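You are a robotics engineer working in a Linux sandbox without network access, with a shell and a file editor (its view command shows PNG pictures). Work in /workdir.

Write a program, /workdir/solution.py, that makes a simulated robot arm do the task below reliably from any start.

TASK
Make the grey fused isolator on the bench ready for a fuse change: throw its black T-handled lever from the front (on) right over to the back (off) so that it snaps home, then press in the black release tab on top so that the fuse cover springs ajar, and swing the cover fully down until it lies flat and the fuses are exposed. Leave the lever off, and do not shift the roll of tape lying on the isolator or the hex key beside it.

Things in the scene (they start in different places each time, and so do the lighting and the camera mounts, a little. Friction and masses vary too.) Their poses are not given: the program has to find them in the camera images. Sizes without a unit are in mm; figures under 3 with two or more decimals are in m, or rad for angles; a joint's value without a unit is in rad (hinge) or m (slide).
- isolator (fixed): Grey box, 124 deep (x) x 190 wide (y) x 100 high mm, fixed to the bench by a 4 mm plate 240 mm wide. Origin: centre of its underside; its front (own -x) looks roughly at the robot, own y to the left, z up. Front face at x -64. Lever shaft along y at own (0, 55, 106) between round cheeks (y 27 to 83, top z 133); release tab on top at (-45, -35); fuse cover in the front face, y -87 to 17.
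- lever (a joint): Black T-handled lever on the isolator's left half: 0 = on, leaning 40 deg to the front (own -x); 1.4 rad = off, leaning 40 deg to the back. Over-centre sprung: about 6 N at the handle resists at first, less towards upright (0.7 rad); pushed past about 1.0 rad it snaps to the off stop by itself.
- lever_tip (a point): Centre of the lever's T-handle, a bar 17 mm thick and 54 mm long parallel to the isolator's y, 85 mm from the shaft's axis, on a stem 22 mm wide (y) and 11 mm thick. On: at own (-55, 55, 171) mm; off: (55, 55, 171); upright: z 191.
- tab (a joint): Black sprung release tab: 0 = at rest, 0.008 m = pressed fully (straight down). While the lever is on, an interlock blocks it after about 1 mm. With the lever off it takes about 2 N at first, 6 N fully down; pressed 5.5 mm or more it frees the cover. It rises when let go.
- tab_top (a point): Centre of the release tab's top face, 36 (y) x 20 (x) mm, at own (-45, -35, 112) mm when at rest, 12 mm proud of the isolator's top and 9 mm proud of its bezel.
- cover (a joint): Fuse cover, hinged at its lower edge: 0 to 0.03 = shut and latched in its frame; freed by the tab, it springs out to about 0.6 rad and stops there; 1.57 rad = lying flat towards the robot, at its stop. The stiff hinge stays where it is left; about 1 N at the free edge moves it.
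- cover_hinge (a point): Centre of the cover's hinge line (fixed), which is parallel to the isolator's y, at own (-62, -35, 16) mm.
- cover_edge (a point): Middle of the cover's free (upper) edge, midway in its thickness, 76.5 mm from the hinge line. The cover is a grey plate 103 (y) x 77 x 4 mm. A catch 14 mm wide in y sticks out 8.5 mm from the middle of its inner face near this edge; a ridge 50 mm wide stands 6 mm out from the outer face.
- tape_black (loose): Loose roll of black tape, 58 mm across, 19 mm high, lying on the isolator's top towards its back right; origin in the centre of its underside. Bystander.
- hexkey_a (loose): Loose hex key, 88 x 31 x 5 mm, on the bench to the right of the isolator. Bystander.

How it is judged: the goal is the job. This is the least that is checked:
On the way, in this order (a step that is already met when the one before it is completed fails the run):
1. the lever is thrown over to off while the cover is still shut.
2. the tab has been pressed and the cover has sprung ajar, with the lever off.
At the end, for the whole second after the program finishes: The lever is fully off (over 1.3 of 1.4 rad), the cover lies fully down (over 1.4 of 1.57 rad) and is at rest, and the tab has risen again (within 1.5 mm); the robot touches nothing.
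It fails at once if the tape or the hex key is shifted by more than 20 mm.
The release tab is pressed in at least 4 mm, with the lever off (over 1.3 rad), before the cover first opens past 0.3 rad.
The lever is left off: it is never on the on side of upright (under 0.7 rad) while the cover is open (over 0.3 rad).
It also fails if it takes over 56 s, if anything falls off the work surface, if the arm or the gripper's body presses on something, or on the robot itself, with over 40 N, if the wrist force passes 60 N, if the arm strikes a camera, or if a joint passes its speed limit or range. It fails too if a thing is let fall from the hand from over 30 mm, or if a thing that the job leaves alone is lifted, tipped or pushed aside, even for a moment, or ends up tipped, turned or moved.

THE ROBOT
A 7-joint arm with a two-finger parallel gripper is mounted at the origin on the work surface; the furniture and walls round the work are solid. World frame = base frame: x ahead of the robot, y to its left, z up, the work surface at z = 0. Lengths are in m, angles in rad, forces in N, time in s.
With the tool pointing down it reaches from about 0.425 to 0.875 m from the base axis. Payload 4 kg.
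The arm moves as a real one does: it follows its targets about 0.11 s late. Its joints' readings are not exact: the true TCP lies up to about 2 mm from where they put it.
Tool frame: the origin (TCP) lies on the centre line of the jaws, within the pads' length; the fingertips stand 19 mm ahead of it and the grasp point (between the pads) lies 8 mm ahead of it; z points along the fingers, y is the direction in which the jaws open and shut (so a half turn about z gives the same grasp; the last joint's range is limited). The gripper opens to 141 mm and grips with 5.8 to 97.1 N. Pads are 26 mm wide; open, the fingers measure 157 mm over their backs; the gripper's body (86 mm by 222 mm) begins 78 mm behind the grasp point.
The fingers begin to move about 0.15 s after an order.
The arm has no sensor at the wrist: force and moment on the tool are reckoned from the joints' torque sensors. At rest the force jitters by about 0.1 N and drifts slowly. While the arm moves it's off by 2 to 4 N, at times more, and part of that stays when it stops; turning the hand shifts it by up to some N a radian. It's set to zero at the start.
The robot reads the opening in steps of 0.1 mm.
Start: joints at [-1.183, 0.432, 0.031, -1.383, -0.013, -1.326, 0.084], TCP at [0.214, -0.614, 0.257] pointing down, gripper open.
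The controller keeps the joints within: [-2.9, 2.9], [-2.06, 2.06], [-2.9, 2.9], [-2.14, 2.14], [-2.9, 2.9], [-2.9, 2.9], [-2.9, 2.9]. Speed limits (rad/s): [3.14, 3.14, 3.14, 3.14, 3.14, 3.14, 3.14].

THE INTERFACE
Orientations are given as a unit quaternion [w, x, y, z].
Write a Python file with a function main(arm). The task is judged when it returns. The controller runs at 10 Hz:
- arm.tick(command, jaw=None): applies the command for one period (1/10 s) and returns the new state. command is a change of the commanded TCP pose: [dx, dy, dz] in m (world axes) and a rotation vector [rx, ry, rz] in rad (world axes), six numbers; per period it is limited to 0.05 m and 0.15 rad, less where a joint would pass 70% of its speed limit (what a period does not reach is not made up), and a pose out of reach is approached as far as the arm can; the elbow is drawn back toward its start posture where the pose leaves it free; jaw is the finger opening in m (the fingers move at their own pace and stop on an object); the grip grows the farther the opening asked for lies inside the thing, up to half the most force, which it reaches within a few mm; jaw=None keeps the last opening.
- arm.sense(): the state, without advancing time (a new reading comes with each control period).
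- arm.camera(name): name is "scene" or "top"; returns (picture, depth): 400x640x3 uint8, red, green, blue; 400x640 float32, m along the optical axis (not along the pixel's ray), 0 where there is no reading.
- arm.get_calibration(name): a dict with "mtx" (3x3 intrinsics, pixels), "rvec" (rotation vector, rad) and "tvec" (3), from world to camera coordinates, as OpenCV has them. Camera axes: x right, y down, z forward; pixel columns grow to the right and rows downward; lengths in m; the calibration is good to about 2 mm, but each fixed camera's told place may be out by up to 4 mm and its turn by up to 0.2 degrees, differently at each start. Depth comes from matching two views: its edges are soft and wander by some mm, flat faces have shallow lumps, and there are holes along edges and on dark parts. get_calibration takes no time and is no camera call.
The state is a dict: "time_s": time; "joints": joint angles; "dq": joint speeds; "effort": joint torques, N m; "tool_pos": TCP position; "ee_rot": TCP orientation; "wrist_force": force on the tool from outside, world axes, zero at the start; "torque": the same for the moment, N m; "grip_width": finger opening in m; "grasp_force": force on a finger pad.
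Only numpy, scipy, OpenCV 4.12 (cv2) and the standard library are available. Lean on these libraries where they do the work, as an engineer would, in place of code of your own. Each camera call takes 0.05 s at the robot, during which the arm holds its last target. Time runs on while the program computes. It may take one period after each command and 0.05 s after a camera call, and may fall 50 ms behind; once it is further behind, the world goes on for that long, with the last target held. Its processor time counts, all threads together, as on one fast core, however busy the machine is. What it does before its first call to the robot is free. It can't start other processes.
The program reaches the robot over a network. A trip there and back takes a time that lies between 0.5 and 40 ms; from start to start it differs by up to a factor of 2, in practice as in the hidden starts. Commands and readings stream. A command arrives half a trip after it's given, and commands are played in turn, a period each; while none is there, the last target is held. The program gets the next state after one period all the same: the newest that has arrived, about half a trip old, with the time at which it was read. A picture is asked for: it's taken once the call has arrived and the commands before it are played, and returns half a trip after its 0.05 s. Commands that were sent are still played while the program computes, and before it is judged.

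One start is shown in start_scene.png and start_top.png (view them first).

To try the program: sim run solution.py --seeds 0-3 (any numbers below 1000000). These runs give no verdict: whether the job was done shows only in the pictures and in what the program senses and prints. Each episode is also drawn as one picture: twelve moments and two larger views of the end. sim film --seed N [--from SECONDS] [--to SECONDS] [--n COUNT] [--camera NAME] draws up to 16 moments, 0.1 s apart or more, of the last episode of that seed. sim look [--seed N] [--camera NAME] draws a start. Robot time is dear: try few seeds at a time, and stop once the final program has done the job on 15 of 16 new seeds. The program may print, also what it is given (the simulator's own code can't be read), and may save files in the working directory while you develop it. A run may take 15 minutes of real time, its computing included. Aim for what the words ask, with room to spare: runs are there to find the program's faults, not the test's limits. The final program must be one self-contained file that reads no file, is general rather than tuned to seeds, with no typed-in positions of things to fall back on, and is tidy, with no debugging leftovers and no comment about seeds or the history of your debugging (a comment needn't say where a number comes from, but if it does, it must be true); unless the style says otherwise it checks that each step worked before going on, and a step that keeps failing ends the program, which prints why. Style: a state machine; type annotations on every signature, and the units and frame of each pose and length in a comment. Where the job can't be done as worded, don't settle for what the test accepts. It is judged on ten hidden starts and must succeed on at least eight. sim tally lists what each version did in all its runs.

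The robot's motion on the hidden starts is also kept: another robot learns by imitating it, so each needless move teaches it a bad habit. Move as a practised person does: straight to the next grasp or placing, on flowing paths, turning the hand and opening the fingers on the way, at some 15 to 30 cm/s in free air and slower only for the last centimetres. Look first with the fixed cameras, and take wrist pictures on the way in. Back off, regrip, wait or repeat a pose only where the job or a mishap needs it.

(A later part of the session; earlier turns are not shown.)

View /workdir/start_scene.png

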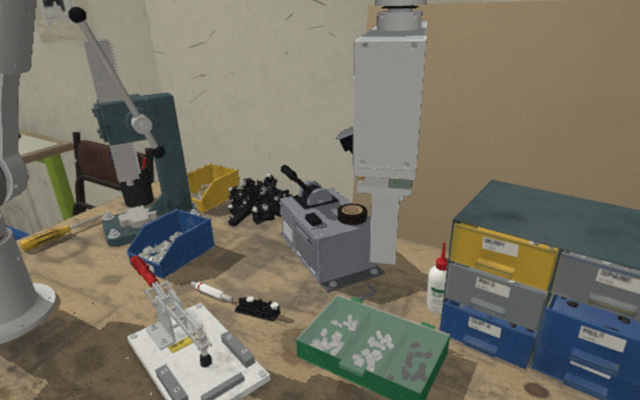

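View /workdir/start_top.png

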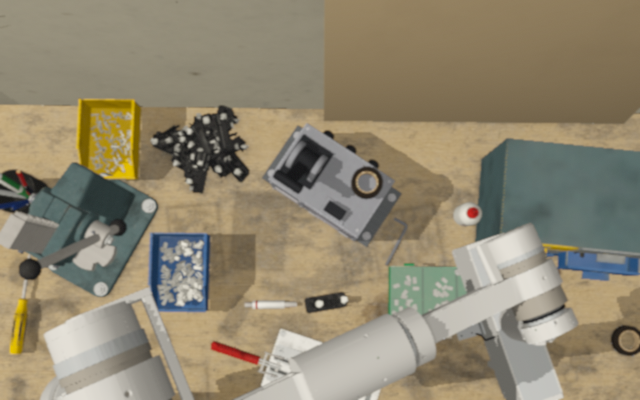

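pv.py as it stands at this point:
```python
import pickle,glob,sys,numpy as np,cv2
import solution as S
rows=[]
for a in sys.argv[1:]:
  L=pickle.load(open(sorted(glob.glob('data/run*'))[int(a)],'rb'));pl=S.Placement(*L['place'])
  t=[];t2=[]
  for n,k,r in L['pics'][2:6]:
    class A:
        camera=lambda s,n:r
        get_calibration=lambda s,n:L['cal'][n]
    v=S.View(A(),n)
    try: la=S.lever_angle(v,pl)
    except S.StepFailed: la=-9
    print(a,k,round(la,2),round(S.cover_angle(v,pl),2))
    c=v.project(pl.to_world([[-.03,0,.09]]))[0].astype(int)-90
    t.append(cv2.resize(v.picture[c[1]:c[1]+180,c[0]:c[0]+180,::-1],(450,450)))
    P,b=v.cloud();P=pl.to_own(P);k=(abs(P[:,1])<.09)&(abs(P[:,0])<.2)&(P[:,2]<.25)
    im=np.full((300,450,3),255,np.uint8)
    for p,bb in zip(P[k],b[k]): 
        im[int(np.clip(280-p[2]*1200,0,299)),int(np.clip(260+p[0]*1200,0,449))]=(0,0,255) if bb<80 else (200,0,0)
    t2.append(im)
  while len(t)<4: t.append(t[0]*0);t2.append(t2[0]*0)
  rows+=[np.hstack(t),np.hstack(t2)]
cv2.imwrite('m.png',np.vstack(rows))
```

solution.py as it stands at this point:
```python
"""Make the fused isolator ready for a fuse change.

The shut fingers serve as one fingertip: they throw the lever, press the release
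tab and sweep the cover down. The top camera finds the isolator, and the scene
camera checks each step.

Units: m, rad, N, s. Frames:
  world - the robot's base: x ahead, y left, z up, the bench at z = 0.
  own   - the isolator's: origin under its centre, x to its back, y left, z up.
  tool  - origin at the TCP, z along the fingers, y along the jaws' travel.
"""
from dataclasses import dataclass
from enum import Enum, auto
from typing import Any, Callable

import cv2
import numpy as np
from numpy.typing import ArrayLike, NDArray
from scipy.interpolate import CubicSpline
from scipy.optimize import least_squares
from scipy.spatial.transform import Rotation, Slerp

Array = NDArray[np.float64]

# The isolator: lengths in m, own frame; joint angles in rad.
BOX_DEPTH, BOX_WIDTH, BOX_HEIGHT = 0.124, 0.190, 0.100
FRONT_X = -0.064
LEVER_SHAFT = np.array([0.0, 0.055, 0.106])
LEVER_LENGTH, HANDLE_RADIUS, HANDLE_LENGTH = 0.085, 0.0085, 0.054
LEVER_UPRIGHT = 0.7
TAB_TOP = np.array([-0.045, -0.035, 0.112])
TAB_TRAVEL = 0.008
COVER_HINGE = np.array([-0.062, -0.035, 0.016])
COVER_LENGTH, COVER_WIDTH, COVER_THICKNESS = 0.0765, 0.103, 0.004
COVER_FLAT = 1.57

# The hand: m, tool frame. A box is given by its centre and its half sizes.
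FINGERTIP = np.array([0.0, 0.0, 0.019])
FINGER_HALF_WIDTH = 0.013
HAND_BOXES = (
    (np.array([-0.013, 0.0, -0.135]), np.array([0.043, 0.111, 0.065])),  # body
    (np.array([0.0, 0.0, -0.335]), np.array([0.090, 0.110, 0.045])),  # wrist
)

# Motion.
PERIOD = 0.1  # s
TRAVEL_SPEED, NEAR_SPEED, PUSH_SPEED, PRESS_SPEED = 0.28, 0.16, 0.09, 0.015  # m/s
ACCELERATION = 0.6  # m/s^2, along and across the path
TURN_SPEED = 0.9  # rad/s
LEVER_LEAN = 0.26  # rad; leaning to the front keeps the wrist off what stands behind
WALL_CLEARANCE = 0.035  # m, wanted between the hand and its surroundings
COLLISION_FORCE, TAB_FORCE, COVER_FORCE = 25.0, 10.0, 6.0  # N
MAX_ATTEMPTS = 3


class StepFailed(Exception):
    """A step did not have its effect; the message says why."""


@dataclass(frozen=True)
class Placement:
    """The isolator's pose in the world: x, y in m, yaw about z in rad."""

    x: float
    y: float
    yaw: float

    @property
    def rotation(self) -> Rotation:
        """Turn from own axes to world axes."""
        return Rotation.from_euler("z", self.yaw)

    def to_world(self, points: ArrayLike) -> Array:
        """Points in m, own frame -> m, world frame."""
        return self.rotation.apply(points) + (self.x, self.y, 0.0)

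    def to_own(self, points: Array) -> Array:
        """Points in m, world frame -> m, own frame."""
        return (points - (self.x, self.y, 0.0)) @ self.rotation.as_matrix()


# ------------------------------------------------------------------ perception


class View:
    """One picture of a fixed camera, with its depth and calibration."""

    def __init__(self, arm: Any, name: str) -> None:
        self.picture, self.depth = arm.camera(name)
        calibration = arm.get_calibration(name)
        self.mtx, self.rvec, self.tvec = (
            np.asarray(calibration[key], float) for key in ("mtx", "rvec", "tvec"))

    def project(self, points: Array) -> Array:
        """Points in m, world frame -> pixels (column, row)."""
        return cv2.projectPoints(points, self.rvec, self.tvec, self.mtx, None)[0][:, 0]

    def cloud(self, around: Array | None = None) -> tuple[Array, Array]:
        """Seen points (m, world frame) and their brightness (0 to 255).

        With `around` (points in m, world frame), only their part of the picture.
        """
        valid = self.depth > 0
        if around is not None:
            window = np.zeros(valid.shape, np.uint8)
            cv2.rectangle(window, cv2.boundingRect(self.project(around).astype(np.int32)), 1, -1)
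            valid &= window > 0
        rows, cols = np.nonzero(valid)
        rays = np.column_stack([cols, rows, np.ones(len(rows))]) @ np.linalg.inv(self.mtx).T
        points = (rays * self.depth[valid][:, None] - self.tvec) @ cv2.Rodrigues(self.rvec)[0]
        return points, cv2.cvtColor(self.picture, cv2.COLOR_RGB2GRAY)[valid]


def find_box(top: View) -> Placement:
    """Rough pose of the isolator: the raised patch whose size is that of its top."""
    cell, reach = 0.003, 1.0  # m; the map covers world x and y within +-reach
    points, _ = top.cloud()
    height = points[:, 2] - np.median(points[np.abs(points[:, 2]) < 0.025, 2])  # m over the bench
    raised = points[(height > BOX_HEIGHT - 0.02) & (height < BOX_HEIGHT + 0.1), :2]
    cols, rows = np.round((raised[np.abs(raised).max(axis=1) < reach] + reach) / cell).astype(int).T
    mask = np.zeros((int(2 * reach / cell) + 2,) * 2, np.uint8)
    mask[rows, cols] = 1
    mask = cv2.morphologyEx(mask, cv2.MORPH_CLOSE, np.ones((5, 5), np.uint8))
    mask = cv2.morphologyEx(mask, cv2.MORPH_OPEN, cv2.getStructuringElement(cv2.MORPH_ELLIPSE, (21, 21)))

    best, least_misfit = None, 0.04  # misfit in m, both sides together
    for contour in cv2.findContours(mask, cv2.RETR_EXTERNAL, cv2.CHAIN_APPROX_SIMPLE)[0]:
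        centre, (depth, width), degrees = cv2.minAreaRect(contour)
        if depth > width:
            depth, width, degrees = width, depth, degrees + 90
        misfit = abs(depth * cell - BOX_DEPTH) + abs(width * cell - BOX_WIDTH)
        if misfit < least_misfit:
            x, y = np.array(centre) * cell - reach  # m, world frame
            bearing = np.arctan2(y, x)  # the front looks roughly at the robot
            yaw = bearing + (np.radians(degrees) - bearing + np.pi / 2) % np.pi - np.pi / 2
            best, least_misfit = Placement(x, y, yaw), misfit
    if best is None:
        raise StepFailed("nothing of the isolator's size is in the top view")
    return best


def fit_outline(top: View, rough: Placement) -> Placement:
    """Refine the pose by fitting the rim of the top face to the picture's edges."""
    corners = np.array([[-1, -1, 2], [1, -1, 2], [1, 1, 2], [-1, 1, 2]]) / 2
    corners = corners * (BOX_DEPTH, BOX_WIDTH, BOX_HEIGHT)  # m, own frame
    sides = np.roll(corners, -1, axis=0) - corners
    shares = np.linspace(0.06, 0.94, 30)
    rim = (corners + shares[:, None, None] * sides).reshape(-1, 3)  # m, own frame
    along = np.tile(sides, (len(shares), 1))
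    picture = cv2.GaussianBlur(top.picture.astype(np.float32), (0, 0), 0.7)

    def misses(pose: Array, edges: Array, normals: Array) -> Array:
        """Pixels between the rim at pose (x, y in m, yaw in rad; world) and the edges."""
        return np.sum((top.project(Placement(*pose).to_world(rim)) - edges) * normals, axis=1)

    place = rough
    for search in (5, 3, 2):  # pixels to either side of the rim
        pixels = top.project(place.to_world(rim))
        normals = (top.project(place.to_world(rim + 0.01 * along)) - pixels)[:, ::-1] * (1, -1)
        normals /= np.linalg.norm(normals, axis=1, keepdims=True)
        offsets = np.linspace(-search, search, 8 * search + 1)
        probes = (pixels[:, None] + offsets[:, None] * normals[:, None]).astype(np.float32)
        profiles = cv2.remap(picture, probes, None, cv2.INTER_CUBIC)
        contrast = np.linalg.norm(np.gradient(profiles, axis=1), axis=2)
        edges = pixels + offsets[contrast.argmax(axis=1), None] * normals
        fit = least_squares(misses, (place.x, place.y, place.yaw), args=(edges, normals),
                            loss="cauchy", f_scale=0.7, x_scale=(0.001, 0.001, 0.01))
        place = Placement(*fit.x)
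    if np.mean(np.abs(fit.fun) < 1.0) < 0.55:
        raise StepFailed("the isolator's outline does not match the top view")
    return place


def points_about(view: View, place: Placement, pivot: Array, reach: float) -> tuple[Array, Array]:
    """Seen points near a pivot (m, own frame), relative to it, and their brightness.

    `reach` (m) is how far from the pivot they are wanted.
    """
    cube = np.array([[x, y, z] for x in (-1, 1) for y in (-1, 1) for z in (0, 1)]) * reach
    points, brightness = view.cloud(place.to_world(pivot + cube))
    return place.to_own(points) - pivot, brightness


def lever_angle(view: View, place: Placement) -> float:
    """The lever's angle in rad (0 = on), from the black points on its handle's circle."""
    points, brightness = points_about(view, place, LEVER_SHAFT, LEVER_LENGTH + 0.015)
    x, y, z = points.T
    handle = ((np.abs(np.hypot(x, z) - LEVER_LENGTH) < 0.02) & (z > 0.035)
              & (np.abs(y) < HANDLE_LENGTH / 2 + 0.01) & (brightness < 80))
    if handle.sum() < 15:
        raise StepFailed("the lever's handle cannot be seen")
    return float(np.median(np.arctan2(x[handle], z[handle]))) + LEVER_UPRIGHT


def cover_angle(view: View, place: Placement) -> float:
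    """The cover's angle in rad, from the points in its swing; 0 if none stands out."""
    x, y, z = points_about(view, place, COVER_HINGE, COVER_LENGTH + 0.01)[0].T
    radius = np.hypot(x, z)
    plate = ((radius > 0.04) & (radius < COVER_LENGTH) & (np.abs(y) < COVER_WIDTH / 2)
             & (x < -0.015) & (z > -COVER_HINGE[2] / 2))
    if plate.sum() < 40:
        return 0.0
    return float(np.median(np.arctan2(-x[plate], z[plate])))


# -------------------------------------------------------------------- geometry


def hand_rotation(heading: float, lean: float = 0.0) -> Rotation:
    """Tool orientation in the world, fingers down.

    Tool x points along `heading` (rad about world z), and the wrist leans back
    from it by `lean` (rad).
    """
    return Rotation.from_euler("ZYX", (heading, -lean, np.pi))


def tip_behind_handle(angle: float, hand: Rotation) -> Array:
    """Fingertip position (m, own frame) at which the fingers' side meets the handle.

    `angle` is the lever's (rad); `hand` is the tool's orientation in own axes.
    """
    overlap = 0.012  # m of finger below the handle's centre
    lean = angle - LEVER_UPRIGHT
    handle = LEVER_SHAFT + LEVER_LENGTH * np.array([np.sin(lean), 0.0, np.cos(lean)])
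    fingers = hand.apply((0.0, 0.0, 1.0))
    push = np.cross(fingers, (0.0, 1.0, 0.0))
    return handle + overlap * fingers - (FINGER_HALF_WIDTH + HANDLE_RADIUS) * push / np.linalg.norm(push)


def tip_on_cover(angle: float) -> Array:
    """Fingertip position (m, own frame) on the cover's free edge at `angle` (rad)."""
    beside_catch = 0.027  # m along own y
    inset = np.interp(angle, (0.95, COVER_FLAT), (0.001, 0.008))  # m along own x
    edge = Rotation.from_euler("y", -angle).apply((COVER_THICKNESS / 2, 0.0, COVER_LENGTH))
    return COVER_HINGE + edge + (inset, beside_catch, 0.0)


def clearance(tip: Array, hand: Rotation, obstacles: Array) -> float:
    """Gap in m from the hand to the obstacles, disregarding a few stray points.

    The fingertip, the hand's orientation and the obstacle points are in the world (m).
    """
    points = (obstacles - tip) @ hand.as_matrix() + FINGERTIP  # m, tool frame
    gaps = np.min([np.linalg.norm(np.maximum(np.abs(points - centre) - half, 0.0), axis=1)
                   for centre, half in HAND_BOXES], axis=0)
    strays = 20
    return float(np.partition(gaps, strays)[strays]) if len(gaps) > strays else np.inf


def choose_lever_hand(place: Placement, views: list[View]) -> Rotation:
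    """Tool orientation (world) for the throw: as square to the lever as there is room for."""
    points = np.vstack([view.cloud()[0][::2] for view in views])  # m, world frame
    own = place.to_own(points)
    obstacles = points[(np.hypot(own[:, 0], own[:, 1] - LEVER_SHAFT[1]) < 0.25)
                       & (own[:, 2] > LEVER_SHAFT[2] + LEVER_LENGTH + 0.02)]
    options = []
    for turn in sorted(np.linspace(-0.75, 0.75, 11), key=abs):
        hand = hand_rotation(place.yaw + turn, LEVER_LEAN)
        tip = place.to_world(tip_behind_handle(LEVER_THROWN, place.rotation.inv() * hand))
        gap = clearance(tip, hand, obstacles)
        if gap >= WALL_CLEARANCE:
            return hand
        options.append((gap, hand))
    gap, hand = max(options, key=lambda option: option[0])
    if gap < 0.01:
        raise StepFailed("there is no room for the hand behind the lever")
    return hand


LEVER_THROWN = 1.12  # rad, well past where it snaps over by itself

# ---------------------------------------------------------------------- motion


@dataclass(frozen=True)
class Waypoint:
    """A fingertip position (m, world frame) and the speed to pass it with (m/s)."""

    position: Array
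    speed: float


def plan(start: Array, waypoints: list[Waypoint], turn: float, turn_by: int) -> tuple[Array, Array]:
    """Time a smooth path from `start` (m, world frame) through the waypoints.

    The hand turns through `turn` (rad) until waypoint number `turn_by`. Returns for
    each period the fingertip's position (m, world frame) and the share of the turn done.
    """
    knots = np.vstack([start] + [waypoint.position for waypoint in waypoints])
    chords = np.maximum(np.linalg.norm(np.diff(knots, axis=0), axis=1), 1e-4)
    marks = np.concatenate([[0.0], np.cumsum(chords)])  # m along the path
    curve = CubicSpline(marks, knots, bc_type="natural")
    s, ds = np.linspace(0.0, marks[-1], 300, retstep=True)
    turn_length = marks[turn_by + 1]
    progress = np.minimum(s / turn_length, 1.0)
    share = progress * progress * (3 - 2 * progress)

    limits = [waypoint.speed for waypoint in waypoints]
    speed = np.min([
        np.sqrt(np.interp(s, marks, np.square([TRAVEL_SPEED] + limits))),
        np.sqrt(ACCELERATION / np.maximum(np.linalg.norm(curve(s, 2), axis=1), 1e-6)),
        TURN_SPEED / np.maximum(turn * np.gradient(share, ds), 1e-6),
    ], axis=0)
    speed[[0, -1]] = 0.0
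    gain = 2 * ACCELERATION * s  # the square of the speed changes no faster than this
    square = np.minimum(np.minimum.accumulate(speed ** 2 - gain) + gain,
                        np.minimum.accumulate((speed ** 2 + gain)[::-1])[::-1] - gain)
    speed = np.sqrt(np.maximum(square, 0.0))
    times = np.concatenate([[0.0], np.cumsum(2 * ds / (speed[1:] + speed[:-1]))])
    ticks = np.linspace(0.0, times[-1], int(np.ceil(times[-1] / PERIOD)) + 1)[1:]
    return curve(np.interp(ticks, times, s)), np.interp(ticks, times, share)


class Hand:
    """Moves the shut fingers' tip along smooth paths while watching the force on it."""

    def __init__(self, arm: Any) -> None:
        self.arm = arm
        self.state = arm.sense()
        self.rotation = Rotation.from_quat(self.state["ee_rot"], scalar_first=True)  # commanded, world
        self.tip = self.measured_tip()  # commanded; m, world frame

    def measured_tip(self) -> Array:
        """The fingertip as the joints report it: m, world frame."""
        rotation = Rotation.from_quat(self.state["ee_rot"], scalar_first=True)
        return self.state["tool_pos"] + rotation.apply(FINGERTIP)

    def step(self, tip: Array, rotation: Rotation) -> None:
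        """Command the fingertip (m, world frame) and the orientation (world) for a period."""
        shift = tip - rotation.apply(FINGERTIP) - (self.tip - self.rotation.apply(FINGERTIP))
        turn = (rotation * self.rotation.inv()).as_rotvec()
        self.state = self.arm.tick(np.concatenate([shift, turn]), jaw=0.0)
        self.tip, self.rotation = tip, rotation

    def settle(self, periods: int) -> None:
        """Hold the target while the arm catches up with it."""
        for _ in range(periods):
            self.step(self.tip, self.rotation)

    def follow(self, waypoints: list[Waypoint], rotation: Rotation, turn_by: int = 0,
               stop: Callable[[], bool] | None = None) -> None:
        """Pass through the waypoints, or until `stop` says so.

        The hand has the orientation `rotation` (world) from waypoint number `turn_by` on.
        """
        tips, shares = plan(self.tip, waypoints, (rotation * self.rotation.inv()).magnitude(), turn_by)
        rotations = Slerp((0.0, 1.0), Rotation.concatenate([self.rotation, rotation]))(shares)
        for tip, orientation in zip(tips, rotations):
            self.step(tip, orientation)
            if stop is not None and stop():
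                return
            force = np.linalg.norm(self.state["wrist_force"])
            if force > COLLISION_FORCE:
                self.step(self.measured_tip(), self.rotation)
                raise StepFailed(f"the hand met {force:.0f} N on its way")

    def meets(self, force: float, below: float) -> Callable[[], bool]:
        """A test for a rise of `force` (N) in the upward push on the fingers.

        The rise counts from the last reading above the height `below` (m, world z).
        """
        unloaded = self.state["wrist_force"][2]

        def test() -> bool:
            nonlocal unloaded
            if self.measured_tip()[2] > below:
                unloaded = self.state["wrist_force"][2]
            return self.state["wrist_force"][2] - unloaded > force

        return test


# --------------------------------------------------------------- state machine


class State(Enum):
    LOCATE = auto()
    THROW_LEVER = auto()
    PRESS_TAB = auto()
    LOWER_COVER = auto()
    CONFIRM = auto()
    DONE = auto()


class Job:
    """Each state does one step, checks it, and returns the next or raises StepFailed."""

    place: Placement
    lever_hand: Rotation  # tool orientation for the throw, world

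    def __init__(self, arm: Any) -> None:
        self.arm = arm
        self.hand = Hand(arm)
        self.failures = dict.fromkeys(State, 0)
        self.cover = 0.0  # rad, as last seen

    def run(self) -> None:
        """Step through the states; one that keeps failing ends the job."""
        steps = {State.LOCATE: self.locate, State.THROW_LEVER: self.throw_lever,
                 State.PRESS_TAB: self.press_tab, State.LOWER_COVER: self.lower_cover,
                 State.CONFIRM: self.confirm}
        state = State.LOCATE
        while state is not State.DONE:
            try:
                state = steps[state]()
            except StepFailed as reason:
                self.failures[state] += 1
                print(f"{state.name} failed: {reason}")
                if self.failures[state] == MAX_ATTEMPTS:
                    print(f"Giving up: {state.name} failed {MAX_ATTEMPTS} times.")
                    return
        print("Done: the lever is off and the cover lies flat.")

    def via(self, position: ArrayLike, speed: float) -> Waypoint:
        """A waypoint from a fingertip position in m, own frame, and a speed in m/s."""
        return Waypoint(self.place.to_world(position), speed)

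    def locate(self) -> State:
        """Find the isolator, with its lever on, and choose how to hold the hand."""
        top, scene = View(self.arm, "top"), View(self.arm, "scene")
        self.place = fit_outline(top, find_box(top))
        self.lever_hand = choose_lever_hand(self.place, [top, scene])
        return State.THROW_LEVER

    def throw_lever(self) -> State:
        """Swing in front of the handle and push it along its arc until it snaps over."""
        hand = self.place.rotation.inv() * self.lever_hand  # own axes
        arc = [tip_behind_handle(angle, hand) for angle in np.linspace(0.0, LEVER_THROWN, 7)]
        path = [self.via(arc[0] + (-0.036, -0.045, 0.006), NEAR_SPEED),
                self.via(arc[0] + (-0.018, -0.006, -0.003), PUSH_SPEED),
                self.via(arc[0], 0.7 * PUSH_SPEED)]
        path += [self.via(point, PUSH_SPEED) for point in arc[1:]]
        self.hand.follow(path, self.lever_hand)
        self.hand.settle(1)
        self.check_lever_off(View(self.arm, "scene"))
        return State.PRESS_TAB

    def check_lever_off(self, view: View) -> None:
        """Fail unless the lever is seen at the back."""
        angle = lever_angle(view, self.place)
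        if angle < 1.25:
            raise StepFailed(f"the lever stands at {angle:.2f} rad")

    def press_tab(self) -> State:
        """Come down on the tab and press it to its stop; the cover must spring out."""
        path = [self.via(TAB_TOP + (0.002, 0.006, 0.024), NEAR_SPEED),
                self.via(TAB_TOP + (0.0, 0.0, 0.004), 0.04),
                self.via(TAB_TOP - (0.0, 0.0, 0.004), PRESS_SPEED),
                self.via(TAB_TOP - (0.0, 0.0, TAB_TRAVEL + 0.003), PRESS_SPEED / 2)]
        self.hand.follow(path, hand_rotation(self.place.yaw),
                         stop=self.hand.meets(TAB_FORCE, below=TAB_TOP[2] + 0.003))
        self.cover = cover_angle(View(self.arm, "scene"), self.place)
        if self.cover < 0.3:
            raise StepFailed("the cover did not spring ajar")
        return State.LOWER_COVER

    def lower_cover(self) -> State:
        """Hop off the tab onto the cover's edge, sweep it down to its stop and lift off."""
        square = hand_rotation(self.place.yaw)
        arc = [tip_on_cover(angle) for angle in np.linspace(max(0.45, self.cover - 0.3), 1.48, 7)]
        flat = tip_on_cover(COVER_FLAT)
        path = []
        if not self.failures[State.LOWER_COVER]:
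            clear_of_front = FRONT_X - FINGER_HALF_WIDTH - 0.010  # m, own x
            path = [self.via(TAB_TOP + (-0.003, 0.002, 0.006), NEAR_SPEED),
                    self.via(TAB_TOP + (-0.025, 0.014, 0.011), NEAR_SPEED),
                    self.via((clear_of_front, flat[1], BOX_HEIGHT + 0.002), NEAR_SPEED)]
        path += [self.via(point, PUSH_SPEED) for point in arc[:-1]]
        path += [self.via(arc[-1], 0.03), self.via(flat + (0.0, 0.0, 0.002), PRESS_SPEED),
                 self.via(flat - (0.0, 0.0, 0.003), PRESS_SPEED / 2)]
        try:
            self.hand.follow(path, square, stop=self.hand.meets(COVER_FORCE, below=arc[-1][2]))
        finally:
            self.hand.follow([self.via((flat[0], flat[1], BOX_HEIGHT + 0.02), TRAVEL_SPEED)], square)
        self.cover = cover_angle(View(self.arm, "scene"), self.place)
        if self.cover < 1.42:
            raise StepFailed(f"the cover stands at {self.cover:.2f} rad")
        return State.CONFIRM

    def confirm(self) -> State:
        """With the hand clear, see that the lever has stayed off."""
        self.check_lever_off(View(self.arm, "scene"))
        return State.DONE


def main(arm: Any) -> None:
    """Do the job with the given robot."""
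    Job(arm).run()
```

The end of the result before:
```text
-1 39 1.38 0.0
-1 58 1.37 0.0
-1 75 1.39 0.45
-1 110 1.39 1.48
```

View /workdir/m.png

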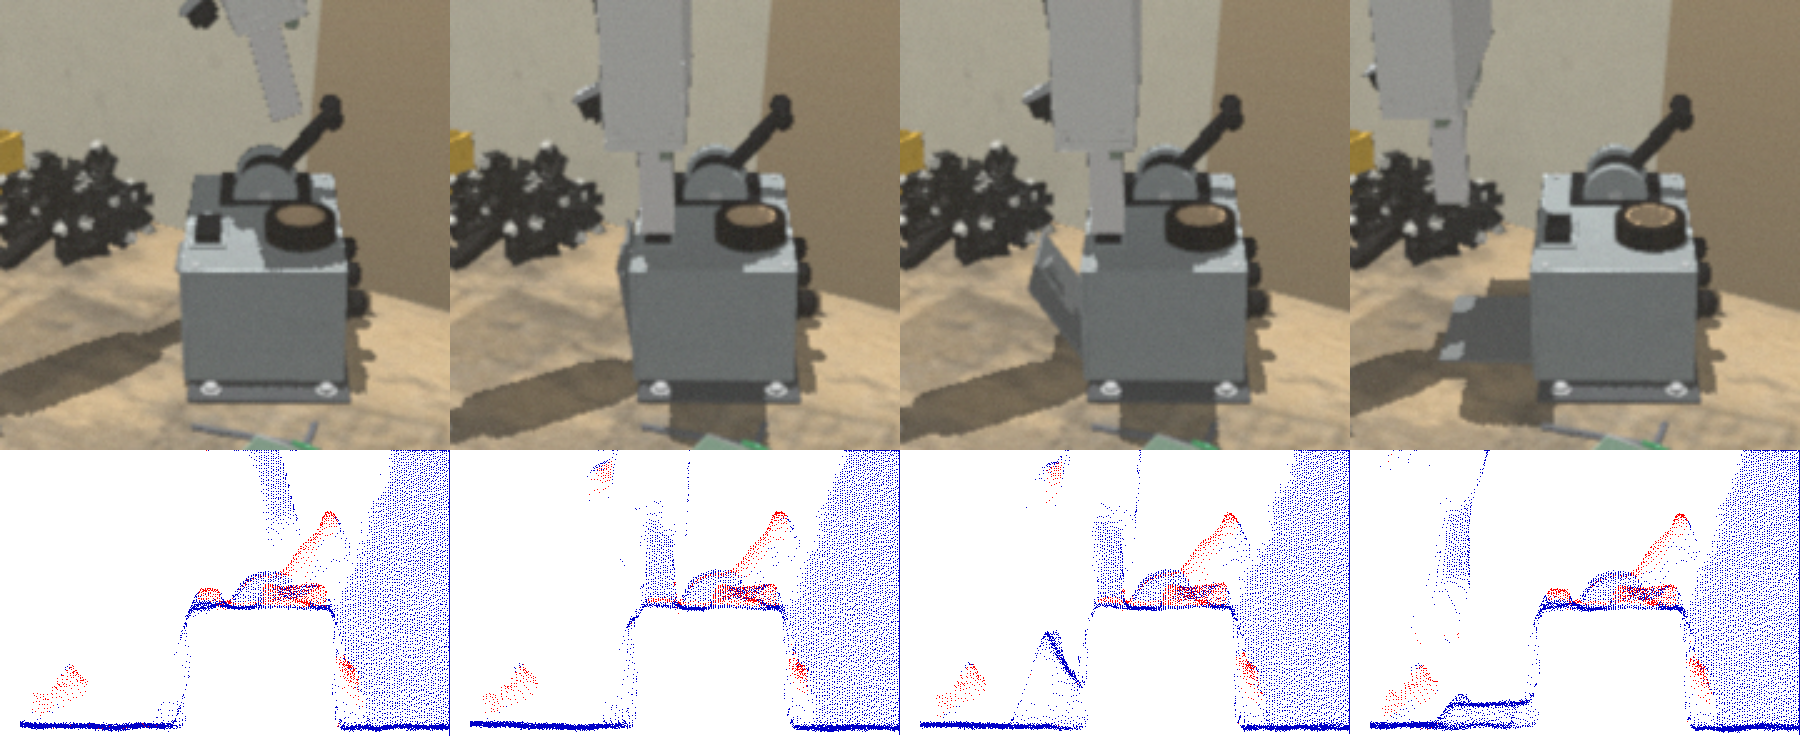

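```bash
cd /workdir; sim film --seed 0 --from 5.8 --to 7.3 --n 16 --camera scene
cat > fk.py <<'E'
import pickle,glob,numpy as np
from scipy.spatial.transform import Rotation as R
from scipy.optimize import least_squares
Q=[];P=[];O=[]
for f in glob.glob('data/run*'):
    for c,s in pickle.load(open(f,'rb'))['ticks']: Q.append(s['joints']);P.append(s['tool_pos']);O.append(s['ee_rot'])
Q=np.array(Q);P=np.array(P);O=R.from_quat(O,scalar_first=True)
import itertools
def rots(Q,sg):
    r=R.identity(len(Q));out=[]
    for i,a in enumerate('zyzyzyz'):
        r=r*R.from_euler(a,sg[i]*Q[:,i]);out.append(r)
    return out
best=min(((lambda d:(d*d.mean().inv()).magnitude().mean())(rots(Q,sg)[-1].inv()*O),sg) for sg in itertools.product((1,-1),repeat=7));print(best)
sg=best[1];rs=rots(Q,sg)
def pos(p,rs): return [0,0,p[0]]+rs[0].apply([0,p[4],0])+rs[2].apply([p[6],0,p[1]])+rs[3].apply([p[7],0,0])+rs[4].apply([0,p[5],p[2]])+rs[6].apply([0,0,p[3]])
r=least_squares(lambda p:(pos(p,rs)-P).ravel(),[.3,.4,.4,.3,0,0,0,0]);print(r.x.round(4),abs(r.fun).max(),(rs[-1].inv()*O).mean().as_rotvec())
p=r.x
for j4 in(-2.0,-2.05,-2.1,-2.14):
  for z in (.035,.18):
    f=lambda q:(pos(p,rots(np.array([[0,q[0],0,j4,0,-(np.pi-q[0]+j4),0]]),sg))[0])
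    s=least_squares(lambda q:f(q)[2]-z,[.4]);print(j4,z,np.hypot(*f(s.x)[:2]).round(3))
E
python3 fk.py
```

```text
picture: /workdir/pics/part_0_0.png
(np.float64(2.243286030157711e-16), (1, 1, 1, -1, 1, -1, 1))
[ 0.2764  0.5014  0.4474  0.3568  0.0087 -0.0562  0.004   0.0066] 0.0036889465553085476 [2.54096670e-17 0.00000000e+00 3.14159265e+00]
-2.0 0.035 0.501
-2.0 0.18 0.443
-2.05 0.035 0.481
-2.05 0.18 0.42
-2.1 0.035 0.46
-2.1 0.18 0.396
-2.14 0.035 0.443
-2.14 0.18 0.376
```

View /workdir/pics/part_0_0.png

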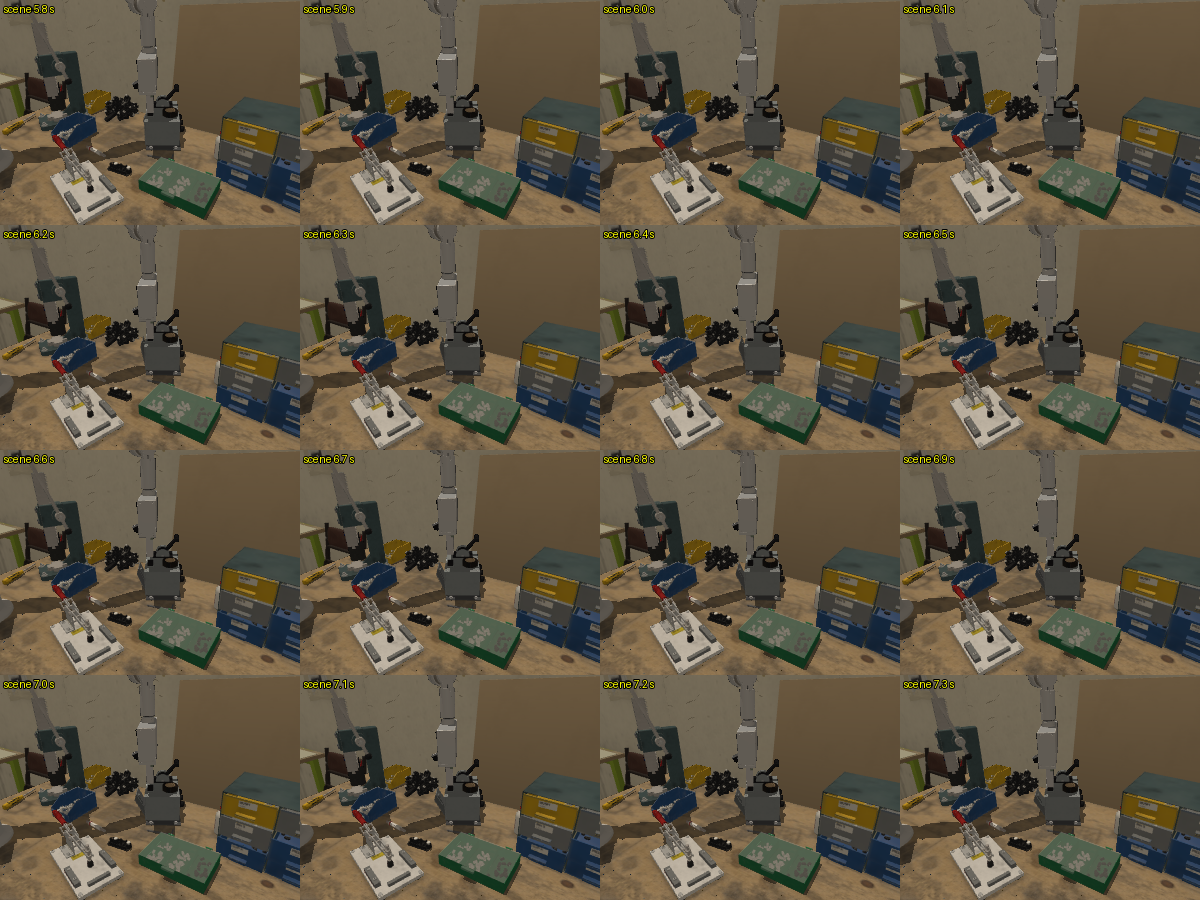

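```bash
cd /workdir; cat > ed.py <<'E'
s=open('solution.py').read()
def rep(a,b):
    global s
    assert s.count(a)==1,a
    s=s.replace(a,b)
rep("import CubicSpline","import CubicSpline, PchipInterpolator")
rep("import Rotation, Slerp","import Rotation")
rep("LEVER_UPRIGHT = 0.7\n","LEVER_UPRIGHT = 0.7\nLEVER_THROWN = 1.12  # past where it snaps over by itself, short of its stop\n")
rep("\n\nLEVER_THROWN = 1.12  # rad, well past where it snaps over by itself\n","\n")
rep("LEVER_LEAN = 0.26  # rad; leaning to the front keeps the wrist off what stands behind\n",
"LEVER_LEAN = 0.26  # rad, at the end of the throw: keeps the wrist off what stands behind\nCOVER_LEAN = -0.20  # rad, at the end of the sweep: keeps the elbow off its limit\n")
rep("25.0, 10.0, 6.0","30.0, 8.0, 6.0")
a=s.index("def cover_angle");b=s.index("# -------------------------------------------------------------------- geometry")
s=s[:a]+'''def cover_angle(view: View, place: Placement) -> float:
    """The cover's angle in rad, from the points in its swing; 0 if none stands out."""
    x, y, z = points_about(view, place, COVER_HINGE, COVER_LENGTH + 0.04)[0].T
    height = z + COVER_HINGE[2]  # m, world z
    z = z - np.median(height[np.abs(height) < 0.011])  # levelled on the bench
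    radius = np.hypot(x, z)
    plate = ((radius > 0.04) & (radius < COVER_LENGTH) & (np.abs(y) < COVER_WIDTH / 2)
             & (x < -0.015) & (z > -COVER_HINGE[2] / 2))
    if plate.sum() < 50:
        return 0.0
    return float(np.median(np.arctan2(-x[plate], z[plate]) + COVER_THICKNESS / 2 / radius[plate]))


# -------------------------------------------------------------------- geometry


def hand_rotation(heading: float, lean: float) -> Rotation:
    """Tool orientation with the fingers down.

    Tool x points along `heading` (rad about z), and the wrist leans back from
    that direction by `lean` (rad).
    """
    return Rotation.from_euler("ZYX", (heading, -lean, np.pi))


def tip_behind_handle(angle: float, turn: float, lean: float) -> Array:
    """Fingertip position (m, own frame) at which the fingers' side meets the handle.

    `angle` is the lever's; `turn` (from own x) and `lean` are the hand's; all in rad.
    """
    overlap = 0.015  # m of finger below the handle's centre
    handle = LEVER_SHAFT + Rotation.from_euler("y", angle - LEVER_UPRIGHT).apply((0.0, 0.0, LEVER_LENGTH))
    fingers = hand_rotation(turn, lean).apply((0.0, 0.0, 1.0))
    push = np.cross(fingers, (0.0, 1.0, 0.0))
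    return handle + overlap * fingers - (FINGER_HALF_WIDTH + HANDLE_RADIUS) * push / np.linalg.norm(push)


def tip_on_cover(angle: float) -> Array:
    """Fingertip position (m, own frame) on the cover's free edge at `angle` (rad).

    The tip keeps pace with the edge, so that friction cannot jam the steep cover.
    """
    beside_catch = 0.027  # m along own y
    inset = np.interp(angle, (0.95, COVER_FLAT), (0.001, 0.006))  # m along own x
    edge = Rotation.from_euler("y", -angle).apply((COVER_THICKNESS / 2, 0.0, COVER_LENGTH))
    return COVER_HINGE + edge + (inset, beside_catch, 0.0)


'''+s[s.index("def clearance"):]
a=s.index("def choose_lever_hand");b=s.index("def main(")
s=s[:a]+'''def choose_lever_turn(place: Placement, views: list[View]) -> float:
    """The least turn of the hand from own x (rad) that leaves it room to end the throw."""
    points = np.vstack([view.cloud()[0][::2] for view in views])  # m, world frame
    x, y, z = (place.to_own(points) - LEVER_SHAFT).T
    obstacles = points[(np.hypot(x, y) < 0.25) & (z > LEVER_LENGTH + 0.02)]
    gaps = {}  # m, by turn
    for turn in sorted(np.linspace(-0.75, 0.75, 11), key=abs):
        tip = place.to_world(tip_behind_handle(LEVER_THROWN, turn, LEVER_LEAN))
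        gaps[turn] = clearance(tip, hand_rotation(place.yaw + turn, LEVER_LEAN), obstacles)
        if gaps[turn] >= WALL_CLEARANCE:
            return turn
    turn = max(gaps, key=gaps.get)
    if gaps[turn] < 0.01:
        raise StepFailed("there is no room for the hand behind the lever")
    return turn


# ---------------------------------------------------------------------- motion


@dataclass(frozen=True)
class Waypoint:
    """A pose of the hand, and the speed to pass it with."""

    tip: Array  # m, world frame
    heading: float  # rad about world z, see hand_rotation
    lean: float  # rad, see hand_rotation
    speed: float = TRAVEL_SPEED  # m/s, at most

    @property
    def rotation(self) -> Rotation:
        """The tool's orientation in the world."""
        return hand_rotation(self.heading, self.lean)

    @property
    def tcp(self) -> Array:
        """The TCP's position: m, world frame."""
        return self.tip - self.rotation.apply(FINGERTIP)


def plan(waypoints: list[Waypoint]) -> list[Waypoint]:
    """One pose per period on a smooth path through the waypoints, from rest to rest."""
    knots = np.array([waypoint.tip for waypoint in waypoints])  # m, world frame
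    chords = np.maximum(np.linalg.norm(np.diff(knots, axis=0), axis=1), 1e-4)
    marks = np.concatenate([[0.0], np.cumsum(chords)])  # m along the path
    tips = CubicSpline(marks, knots, bc_type="natural")
    angles = PchipInterpolator(marks, [(waypoint.heading, waypoint.lean) for waypoint in waypoints])

    s, ds = np.linspace(0.0, marks[-1], 400, retstep=True)
    square = np.min([  # of the speed: as asked for, as bends allow, as the turning allows
        np.interp(s, marks, [waypoint.speed ** 2 for waypoint in waypoints]),
        ACCELERATION / np.maximum(np.linalg.norm(tips(s, 2), axis=1), 1e-6),
        (TURN_SPEED / np.maximum(np.linalg.norm(angles(s, 1), axis=1), 1e-6)) ** 2,
    ], axis=0)
    square[[0, -1]] = 0.0
    ramp = 2 * ACCELERATION * s  # the square changes no faster than this
    square = np.minimum(np.minimum.accumulate(square - ramp) + ramp,
                        np.minimum.accumulate((square + ramp)[::-1])[::-1] - ramp)
    speed = np.sqrt(np.maximum(square, 0.0))
    times = np.concatenate([[0.0], np.cumsum(2 * ds / (speed[1:] + speed[:-1]))])
    ticks = np.linspace(0.0, times[-1], int(np.ceil(times[-1] / PERIOD)) + 1)[1:]
    stations = np.interp(ticks, times, s)
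    return [Waypoint(tip, heading, lean) for tip, (heading, lean) in zip(tips(stations), angles(stations))]


class Hand:
    """Moves the shut fingers' tip along smooth paths while watching the force on it."""

    def __init__(self, arm: Any) -> None:
        self.arm = arm
        self.state = arm.sense()
        heading = Rotation.from_quat(self.state["ee_rot"], scalar_first=True).as_euler("ZYX")[0]
        self.target = Waypoint(self.measured_tip(), heading, 0.0)  # as last commanded

    def measured_tip(self) -> Array:
        """The fingertip as the joints report it: m, world frame."""
        rotation = Rotation.from_quat(self.state["ee_rot"], scalar_first=True)
        return self.state["tool_pos"] + rotation.apply(FINGERTIP)

    def step(self, target: Waypoint) -> None:
        """Command a pose for one period."""
        turn = (target.rotation * self.target.rotation.inv()).as_rotvec()
        self.state = self.arm.tick(np.concatenate([target.tcp - self.target.tcp, turn]), jaw=0.0)
        self.target = target

    def hold(self, periods: int) -> None:
        """Keep the target."""
        for _ in range(periods):
            self.step(self.target)

    def level(self) -> None:
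        """At rest in free air: take out the standing height error of the commands."""
        self.state = self.arm.sense()
        self.target = replace(self.target, tip=np.append(self.target.tip[:2], self.measured_tip()[2]))

    def follow(self, waypoints: list[Waypoint], stop: Callable[[], bool] | None = None) -> None:
        """Pass through the waypoints, or go along them until `stop` says so."""
        for target in plan([self.target] + waypoints):
            self.step(target)
            force = np.linalg.norm(self.state["wrist_force"])
            if force > COLLISION_FORCE:
                self.step(replace(target, tip=self.measured_tip()))
                self.hold(3)
                raise StepFailed(f"the hand met {force:.0f} N on its way")
            if stop is not None and stop():
                return

    def meets(self, force: float, below: float) -> Callable[[], bool]:
        """A test for a rise of `force` (N) in the upward push on the fingers.

        The rise counts from the last reading above the height `below` (m, world z).
        """
        before = self.state["wrist_force"][2]

        def test() -> bool:
            """Whether the newest reading shows the rise."""
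            nonlocal before
            if self.measured_tip()[2] > below:
                before = self.state["wrist_force"][2]
            return self.state["wrist_force"][2] - before > force

        return test


# --------------------------------------------------------------- state machine


class State(Enum):
    """The steps of the job, in their order."""

    LOCATE = auto()
    THROW_LEVER = auto()
    PRESS_TAB = auto()
    LOWER_COVER = auto()
    DONE = auto()


class Job:
    """Each state does one step and checks it; it returns the next or raises StepFailed."""

    place: Placement
    lever_turn: float  # rad, the hand's heading from own x for the throw

    def __init__(self, arm: Any) -> None:
        self.arm = arm
        self.hand = Hand(arm)
        self.failures = dict.fromkeys(State, 0)

    def run(self) -> None:
        """Step through the states; one that keeps failing ends the job."""
        steps = {State.LOCATE: self.locate, State.THROW_LEVER: self.throw_lever,
                 State.PRESS_TAB: self.press_tab, State.LOWER_COVER: self.lower_cover}
        state = State.LOCATE
        while state is not State.DONE:
            try:
                state = steps[state]()
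            except StepFailed as reason:
                self.failures[state] += 1
                print(f"{state.name} failed: {reason}")
                if self.failures[state] == MAX_ATTEMPTS:
                    print(f"Giving up: {state.name} failed {MAX_ATTEMPTS} times.")
                    return
        print("Done: the lever is off and the cover lies flat.")

    def via(self, tip: ArrayLike, speed: float, turn: float = 0.0, lean: float = 0.0) -> Waypoint:
        """A waypoint: fingertip in m, own frame; speed in m/s; turn from own x and lean in rad."""
        return Waypoint(self.place.to_world(tip), self.place.yaw + turn, lean, speed)

    def locate(self) -> State:
        """Find the isolator, and a heading of the hand that fits behind its lever."""
        top, scene = View(self.arm, "top"), View(self.arm, "scene")
        self.place = fit_outline(top, find_box(top))
        self.lever_turn = choose_lever_turn(self.place, [top, scene])
        return State.THROW_LEVER

    def throw_lever(self) -> State:
        """Swing in front of the handle and push it along its arc until it snaps over."""
        turn = self.lever_turn
        contact = tip_behind_handle(0.0, turn, 0.0)  # m, own frame, as are the offsets below
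        path = []
        if self.failures[State.THROW_LEVER]:  # back to the front, over the handle
            over = LEVER_SHAFT[2] + LEVER_LENGTH + 0.03  # m, own z
            here = self.place.to_own(self.hand.target.tip)
            path = [self.via((here[0] - 0.005, here[1], over), NEAR_SPEED, turn, self.hand.target.lean),
                    self.via((contact[0] - 0.03, contact[1] - 0.04, over - 0.01), NEAR_SPEED, turn)]
        path += [self.via(contact + (-0.036, -0.045, 0.006), NEAR_SPEED, turn),
                 self.via(contact + (-0.018, -0.006, -0.003), PUSH_SPEED, turn),
                 self.via(contact, 0.7 * PUSH_SPEED, turn)]
        for share in np.linspace(0.0, 1.0, 7)[1:]:
            lean = share * LEVER_LEAN
            path.append(self.via(tip_behind_handle(share * LEVER_THROWN, turn, lean), PUSH_SPEED, turn, lean))
        self.hand.follow(path)
        self.hand.hold(1)
        angle = lever_angle(View(self.arm, "scene"), self.place)
        if angle < 1.22:
            raise StepFailed(f"the lever stands at {angle:.2f} rad")
        self.hand.level()
        return State.PRESS_TAB

    def press_tab(self) -> State:
        """Come down on the tab and press it to its stop; the cover must spring out."""
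        path = [self.via(TAB_TOP + (0.002, 0.006, 0.024), NEAR_SPEED),  # offsets in m, own frame
                self.via(TAB_TOP + (0.0, 0.0, 0.003), 0.04),
                self.via(TAB_TOP - (0.0, 0.0, 0.005), PRESS_SPEED),
                self.via(TAB_TOP - (0.0, 0.0, TAB_TRAVEL + 0.002), PRESS_SPEED / 2)]
        self.hand.follow(path, stop=self.hand.meets(TAB_FORCE, below=TAB_TOP[2] + 0.003))
        for _ in range(4):  # the cover takes a moment to swing out
            self.hand.hold(1)
            if cover_angle(View(self.arm, "scene"), self.place) > 0.3:
                return State.LOWER_COVER
        raise StepFailed("the cover did not spring ajar")

    def lower_cover(self) -> State:
        """Hop off the tab onto the cover's edge, sweep it down to its stop and lift off."""
        # Positions and offsets in m, own frame. Leaning, the tip touches with its back corner.
        flat = tip_on_cover(COVER_FLAT) + (0.0, 0.0, FINGER_HALF_WIDTH * abs(np.sin(COVER_LEAN)))
        entry = np.array([FRONT_X - FINGER_HALF_WIDTH - 0.010, flat[1], BOX_HEIGHT + 0.002])
        if self.failures[State.LOWER_COVER]:
            path = [self.via(entry + (-0.005, 0.0, 0.018), NEAR_SPEED)]
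        else:
            path = [self.via(TAB_TOP + (-0.003, 0.002, 0.007), NEAR_SPEED),
                    self.via(TAB_TOP + (-0.025, 0.014, 0.012), NEAR_SPEED)]
        path.append(self.via(entry, NEAR_SPEED))
        for share, angle in zip(np.linspace(0.1, 0.9, 6), np.linspace(0.45, 1.28, 6)):
            path.append(self.via(tip_on_cover(angle), PUSH_SPEED, lean=share * COVER_LEAN))
        path += [self.via(flat + (0.0, 0.0, 0.007), 0.04, lean=COVER_LEAN),
                 self.via(flat + (0.0, 0.0, 0.002), PRESS_SPEED, lean=COVER_LEAN),
                 self.via(flat - (0.0, 0.0, 0.002), PRESS_SPEED / 2, lean=COVER_LEAN)]
        try:
            self.hand.follow(path, stop=self.hand.meets(COVER_FORCE, below=flat[2] + 0.007))
        finally:
            lifted = np.append(self.hand.target.tip[:2], TAB_TOP[2] + 0.01)  # m, world frame
            self.hand.follow([replace(self.hand.target, tip=lifted)])
        angle = cover_angle(View(self.arm, "scene"), self.place)
        if angle < 1.45:
            raise StepFailed(f"the cover stands at {angle:.2f} rad")
        return State.DONE


'''+s[b:]
rep("import dataclass","import dataclass, replace")
open('solution.py','w').write(s)
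E
python3 ed.py; sed -i 's/np.degrees(j.lever_hand.as_euler(.ZYX.)\[0\]-j.place.yaw)/np.degrees(j.lever_turn)/' off.py; python3 off.py; python3 pv.py -1
```

```text
Placement(x=np.float64(0.47959411778245226), y=np.float64(-0.3932607344293269), yaw=np.float64(-1.044117975178777)) 0.29 turn 17.0 0.08269696288450701 0.0
[  56.2 -337.9  234.7] 3.2 0.01 104
[  49.9 -331.   233.5] 9.4 0.02 102
[  39.4 -319.4  231.6] 15.7 0.03 94
[  24.9 -303.1  228.9] 22.0 0.04 86
[   7.1 -282.8  225.4] 27.3 0.05 88
[ -10.2 -262.1  221.8] 27.2 0.05 83
[ -26.5 -241.8  218.2] 26.3 0.04 81
[ -41.6 -221.7  214.6] 25.3 0.04 86
[ -55.3 -202.   210.8] 24.3 0.04 86
[ -67.6 -182.5  207.1] 23.4 0.03 88
[ -78.6 -163.2  203.2] 22.5 0.03 91
[ -88.  -144.2  199.2] 21.6 0.02 94
[ -96.  -125.3  195.2] 20.8 0.02 94
[-102.6 -106.8  191.1] 20.1 0.02 95
[-107.7  -88.4  186.9] 19.5 0.01 95
[-111.5  -70.3  182.6] 19.0 0.01 93
[-113.9  -52.5  178.2] 18.5 0.01 90
[-115.   -35.   173.8] 18.1 0.01 86
[-114.9  -17.7  169.4] 17.8 0.0 82
[-113.6   -0.8  164.9] 17.6 0.0 77
[-111.3   15.7  160.5] 17.2 0.0 72
[-107.8   30.   156.7] 15.2 0.0 66
[-102.5   40.8  154.2] 12.2 0.0 61
[-95.9  47.9 153.1] 9.8 0.0 53
[-88.4  52.  153.2] 8.5 0.0 45
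[-81.1  54.2 154.4] 7.7 0.0 39
[-75.   55.1 156.6] 6.6 0.0 36
[-68.9  55.3 160.3] 6.8 0.02 36
[-61.7  55.2 164.6] 7.9 0.03 39
[-53.6  55.2 168. ] 8.4 0.02 41
[-45.   55.4 170.4] 8.5 0.02 42
[-36.3  55.5 172. ] 8.4 0.02 43
[-27.5  55.6 172.9] 8.4 0.02 43
[-18.7  55.7 172.8] 8.4 0.02 45
[ -9.8  55.8 172. ] 8.5 0.02 46
[ -1.1  55.9 170.4] 8.5 0.02 41
[  7.3  56.  167.8] 8.5 0.02 38
[ 14.8  56.1 164.9] 7.7 0.02 35
[ 17.5  56.1 163.8] 2.8 0.01 33
[ 17.5  56.1 163.8] 0.0 0.0 33
[ 15.5  53.5 163.9] 3.1 0.02 33
[  9.4  45.6 164.2] 9.4 0.05 34
[ -0.5  32.7 164.3] 15.4 0.08 32
[-12.3  17.3 163.5] 18.6 0.09 31
[-25.   -0.1 160. ] 21.1 0.08 27
[-34.7 -14.4 153.1] 18.2 0.05 25
[-40.9 -24.7 143. ] 15.6 0.02 19
[-44.  -31.5 130.5] 14.5 0.0 16
[-44.9 -34.4 120.2] 10.8 0.0 17
[-45.  -35.  114.5] 5.7 0.0 16
[-45.  -35.1 111.2] 3.3 0.0 14
[-45.  -35.  108.6] 2.5 0.0 12
[-45.  -35.  106.9] 1.8 0.0 11
[-45.  -35.  105.5] 1.3 0.0 10
[-45.  -35.  104.3] 1.2 0.0 9
[-45.  -35.  103.3] 1.0 0.0 8
[-45.  -35.  102.4] 0.9 0.0 7
[-45. -35. 102.] 0.4 0.0 6
[-45. -35. 102.] 0.0 0.0 6
[-45. -35. 102.] 0.0 0.0 6
[-45. -35. 102.] 0.0 0.0 6
[-45. -35. 102.] 0.0 0.0 6
[-45.1 -34.9 105.2] 3.2 0.0 9
[-45.9 -34.2 114. ] 8.9 0.0 16
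[-50.  -32.  121.2] 8.6 0.0 22
[-58.7 -27.5 124.9] 10.5 0.0 28
[-70.2 -20.9 123.9] 13.4 0.0 28
[-79.3 -14.2 117.9] 12.7 0.0 22
[-85.4  -9.2 107.5] 13.1 0.0 12
[-88.6  -7.6  94.1] 13.8 0.01 3
[-92.7  -8.   85.6] 9.4 0.02 3
[-100.1   -8.    81.3] 8.3 0.02 7
[-107.8   -8.    76.8] 8.6 0.02 12
[-114.3   -8.    70.9] 8.5 0.02 16
[-120.3   -8.    64.4] 8.5 0.02 18
[-125.   -8.   57.] 8.6 0.02 19
[-128.4   -8.    48.9] 8.7 0.02 18
[-130.9   -8.    40.5] 8.7 0.02 13
[-132.2   -8.    32.9] 7.7 0.02 14
[-132.5   -8.    27.7] 5.2 0.01 12
[-132.5   -8.    24.4] 3.3 0.0 12
[-132.5   -8.    22.5] 2.0 0.0 11
[-132.5   -8.    21.1] 1.3 0.0 11
[-132.5   -8.    20. ] 1.1 0.0 11
[-132.5   -8.    19.1] 0.9 0.0 10
[-132.5   -8.    18.7] 0.4 0.0 10
[-132.5   -8.    21.2] 2.6 0.0 11
[-132.5   -8.    28.9] 7.7 0.0 12
[-132.5   -8.    41.6] 12.8 0.0 13
[-132.5   -8.    59.5] 17.9 0.0 17
[-132.5   -8.    81.2] 21.7 0.0 22
[-132.5   -8.    99. ] 17.9 0.0 26
[-132.5   -8.   111.8] 12.8 0.0 29
[-132.5   -8.   119.5] 7.7 0.0 32
[-132.5   -8.   122. ] 2.6 0.0 33
95 [104 102  93  85  88  82  80  85  85  87  90  93  93  95  95  93  90  85  81  76  71  65  60  52  45  39  35  36  39  40  42  43  43  44  45  40  38  34  33  33  33  34  31  30  27  24  19  15  16
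  16  14  12  11   9   8   7   6   6   6   6   6   6   9  15  21  27  28  22  12   2   3   7  12  15  18  19  17  13  13  12  11  11  10  10  10  10  10  12  13  16  22  26  29  31  32]
Placement(x=np.float64(0.46429131941973373), y=np.float64(-0.30075851069033116), yaw=np.float64(-0.32300929258145844)) 0.22 turn 0.0 0.022647258326363717 0.0
95 [140 142 143 141 131 117 125 121 123 130 132 130 124 114 107 100  96  91  86  81  76  71  67  64  63  64  66  70  74  77  79  79  79  77  74  69  64  58  56  56  57  61  65  68  67  60  50  38  28
  24  20  18  16  15  14  13  12  11  11  11  11  11  15  23  31  34  33  27  17   7   5   9  15  18  21  22  21  19  17  15  15  14  14  14  14  14  14  16  18  22  26  30  35  39  40]
Placement(x=np.float64(0.4522329787788429), y=np.float64(-0.3889342962369568), yaw=np.float64(-0.9831648204022533)) 0.22 turn 0.0 0.004472023865249031 0.0
94 [114 112 122 130 130 125 116 112 103 108 114 115 105 100  95  91  88  84  79  74  69  65  62  61  60  62  64  65  61  57  54  50  45  39  37  36  32  31  31  32  27  27  38  38  35  38  34  26  20
  18  16  14  13  12  11  10   9   9   9   9   9  12  20  27  32  31  25  15   6   5   9  14  18  21  22  21  19  16  14  14  13  13  12  12  12  13  15  17  21  25  30  34  38  39]
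Placement(x=np.float64(0.43523293074510644), y=np.float64(-0.4016424999122514), yaw=np.float64(-0.6014385800603979)) 0.21 turn 0.0 -0.016764292661205715 0.0
91 [102  97  91  81  83  72  74  78  82  85  85  87  87  86  83  78  73  68  64  62  60  60  62  65  69  72  68  65  62  62  60  59  56  54  52  52  52  49  46  43  36  30  29  23  17  17  15  13  11
  11  10  10   9   8   8   8   8   8  10  17  23  29  30  25  17   5   1   4   9  12  15  16  15  13  11   9   9   8   8   8   8   8   8  10  12  15  19  23  28  34  36]
Placement(x=np.float64(0.49480425921479454), y=np.float64(-0.3615145534151951), yaw=np.float64(-0.9945502409072657)) 0.27 turn 17.0 0.09065755531046826 0.0
96 [140 144 142 133 114 113 114 102  95  94  97 103 106 109 109 108 104 100  96  91  84  77  66  55  45  36  30  25  25  30  33  35  37  38  38  39  38  35  32  30  30  31  31  33  34  30  30  30  32
  28  24  21  19  17  16  15  14  13  12  12  12  12  12  15  24  30  35  34  28  18   8   7  11  16  19  22  23  23  21  18  17  16  16  15  15  15  15  15  17  20  23  28  31  36  40  41]
Placement(x=np.float64(0.48803153578249076), y=np.float64(-0.32386294496997386), yaw=np.float64(-0.8351458970890342)) 0.21 turn 0.0 0.03895173574191513 0.0
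97 [116 116 111 108 107 112 121 125 132 139 146 152 143 129 118 107  99  93  88  85  80  76  70  65  61  58  58  54  50  50  51  51  51  50  50  49  48  47  46  42  41  41  43  48  52  58  62  56  46
  34  24  19  16  13  11  10   9   8   7   7   7   7   7   7  10  19  26  29  28  22  12   3   3   8  13  16  19  20  19  17  14  11   9   7   6   6   5   5   6  12  16  20  24  28  31  35  36]
-1 39 1.38 0.0
-1 58 1.37 0.0
-1 75 1.39 0.51
-1 110 1.39 1.59
```

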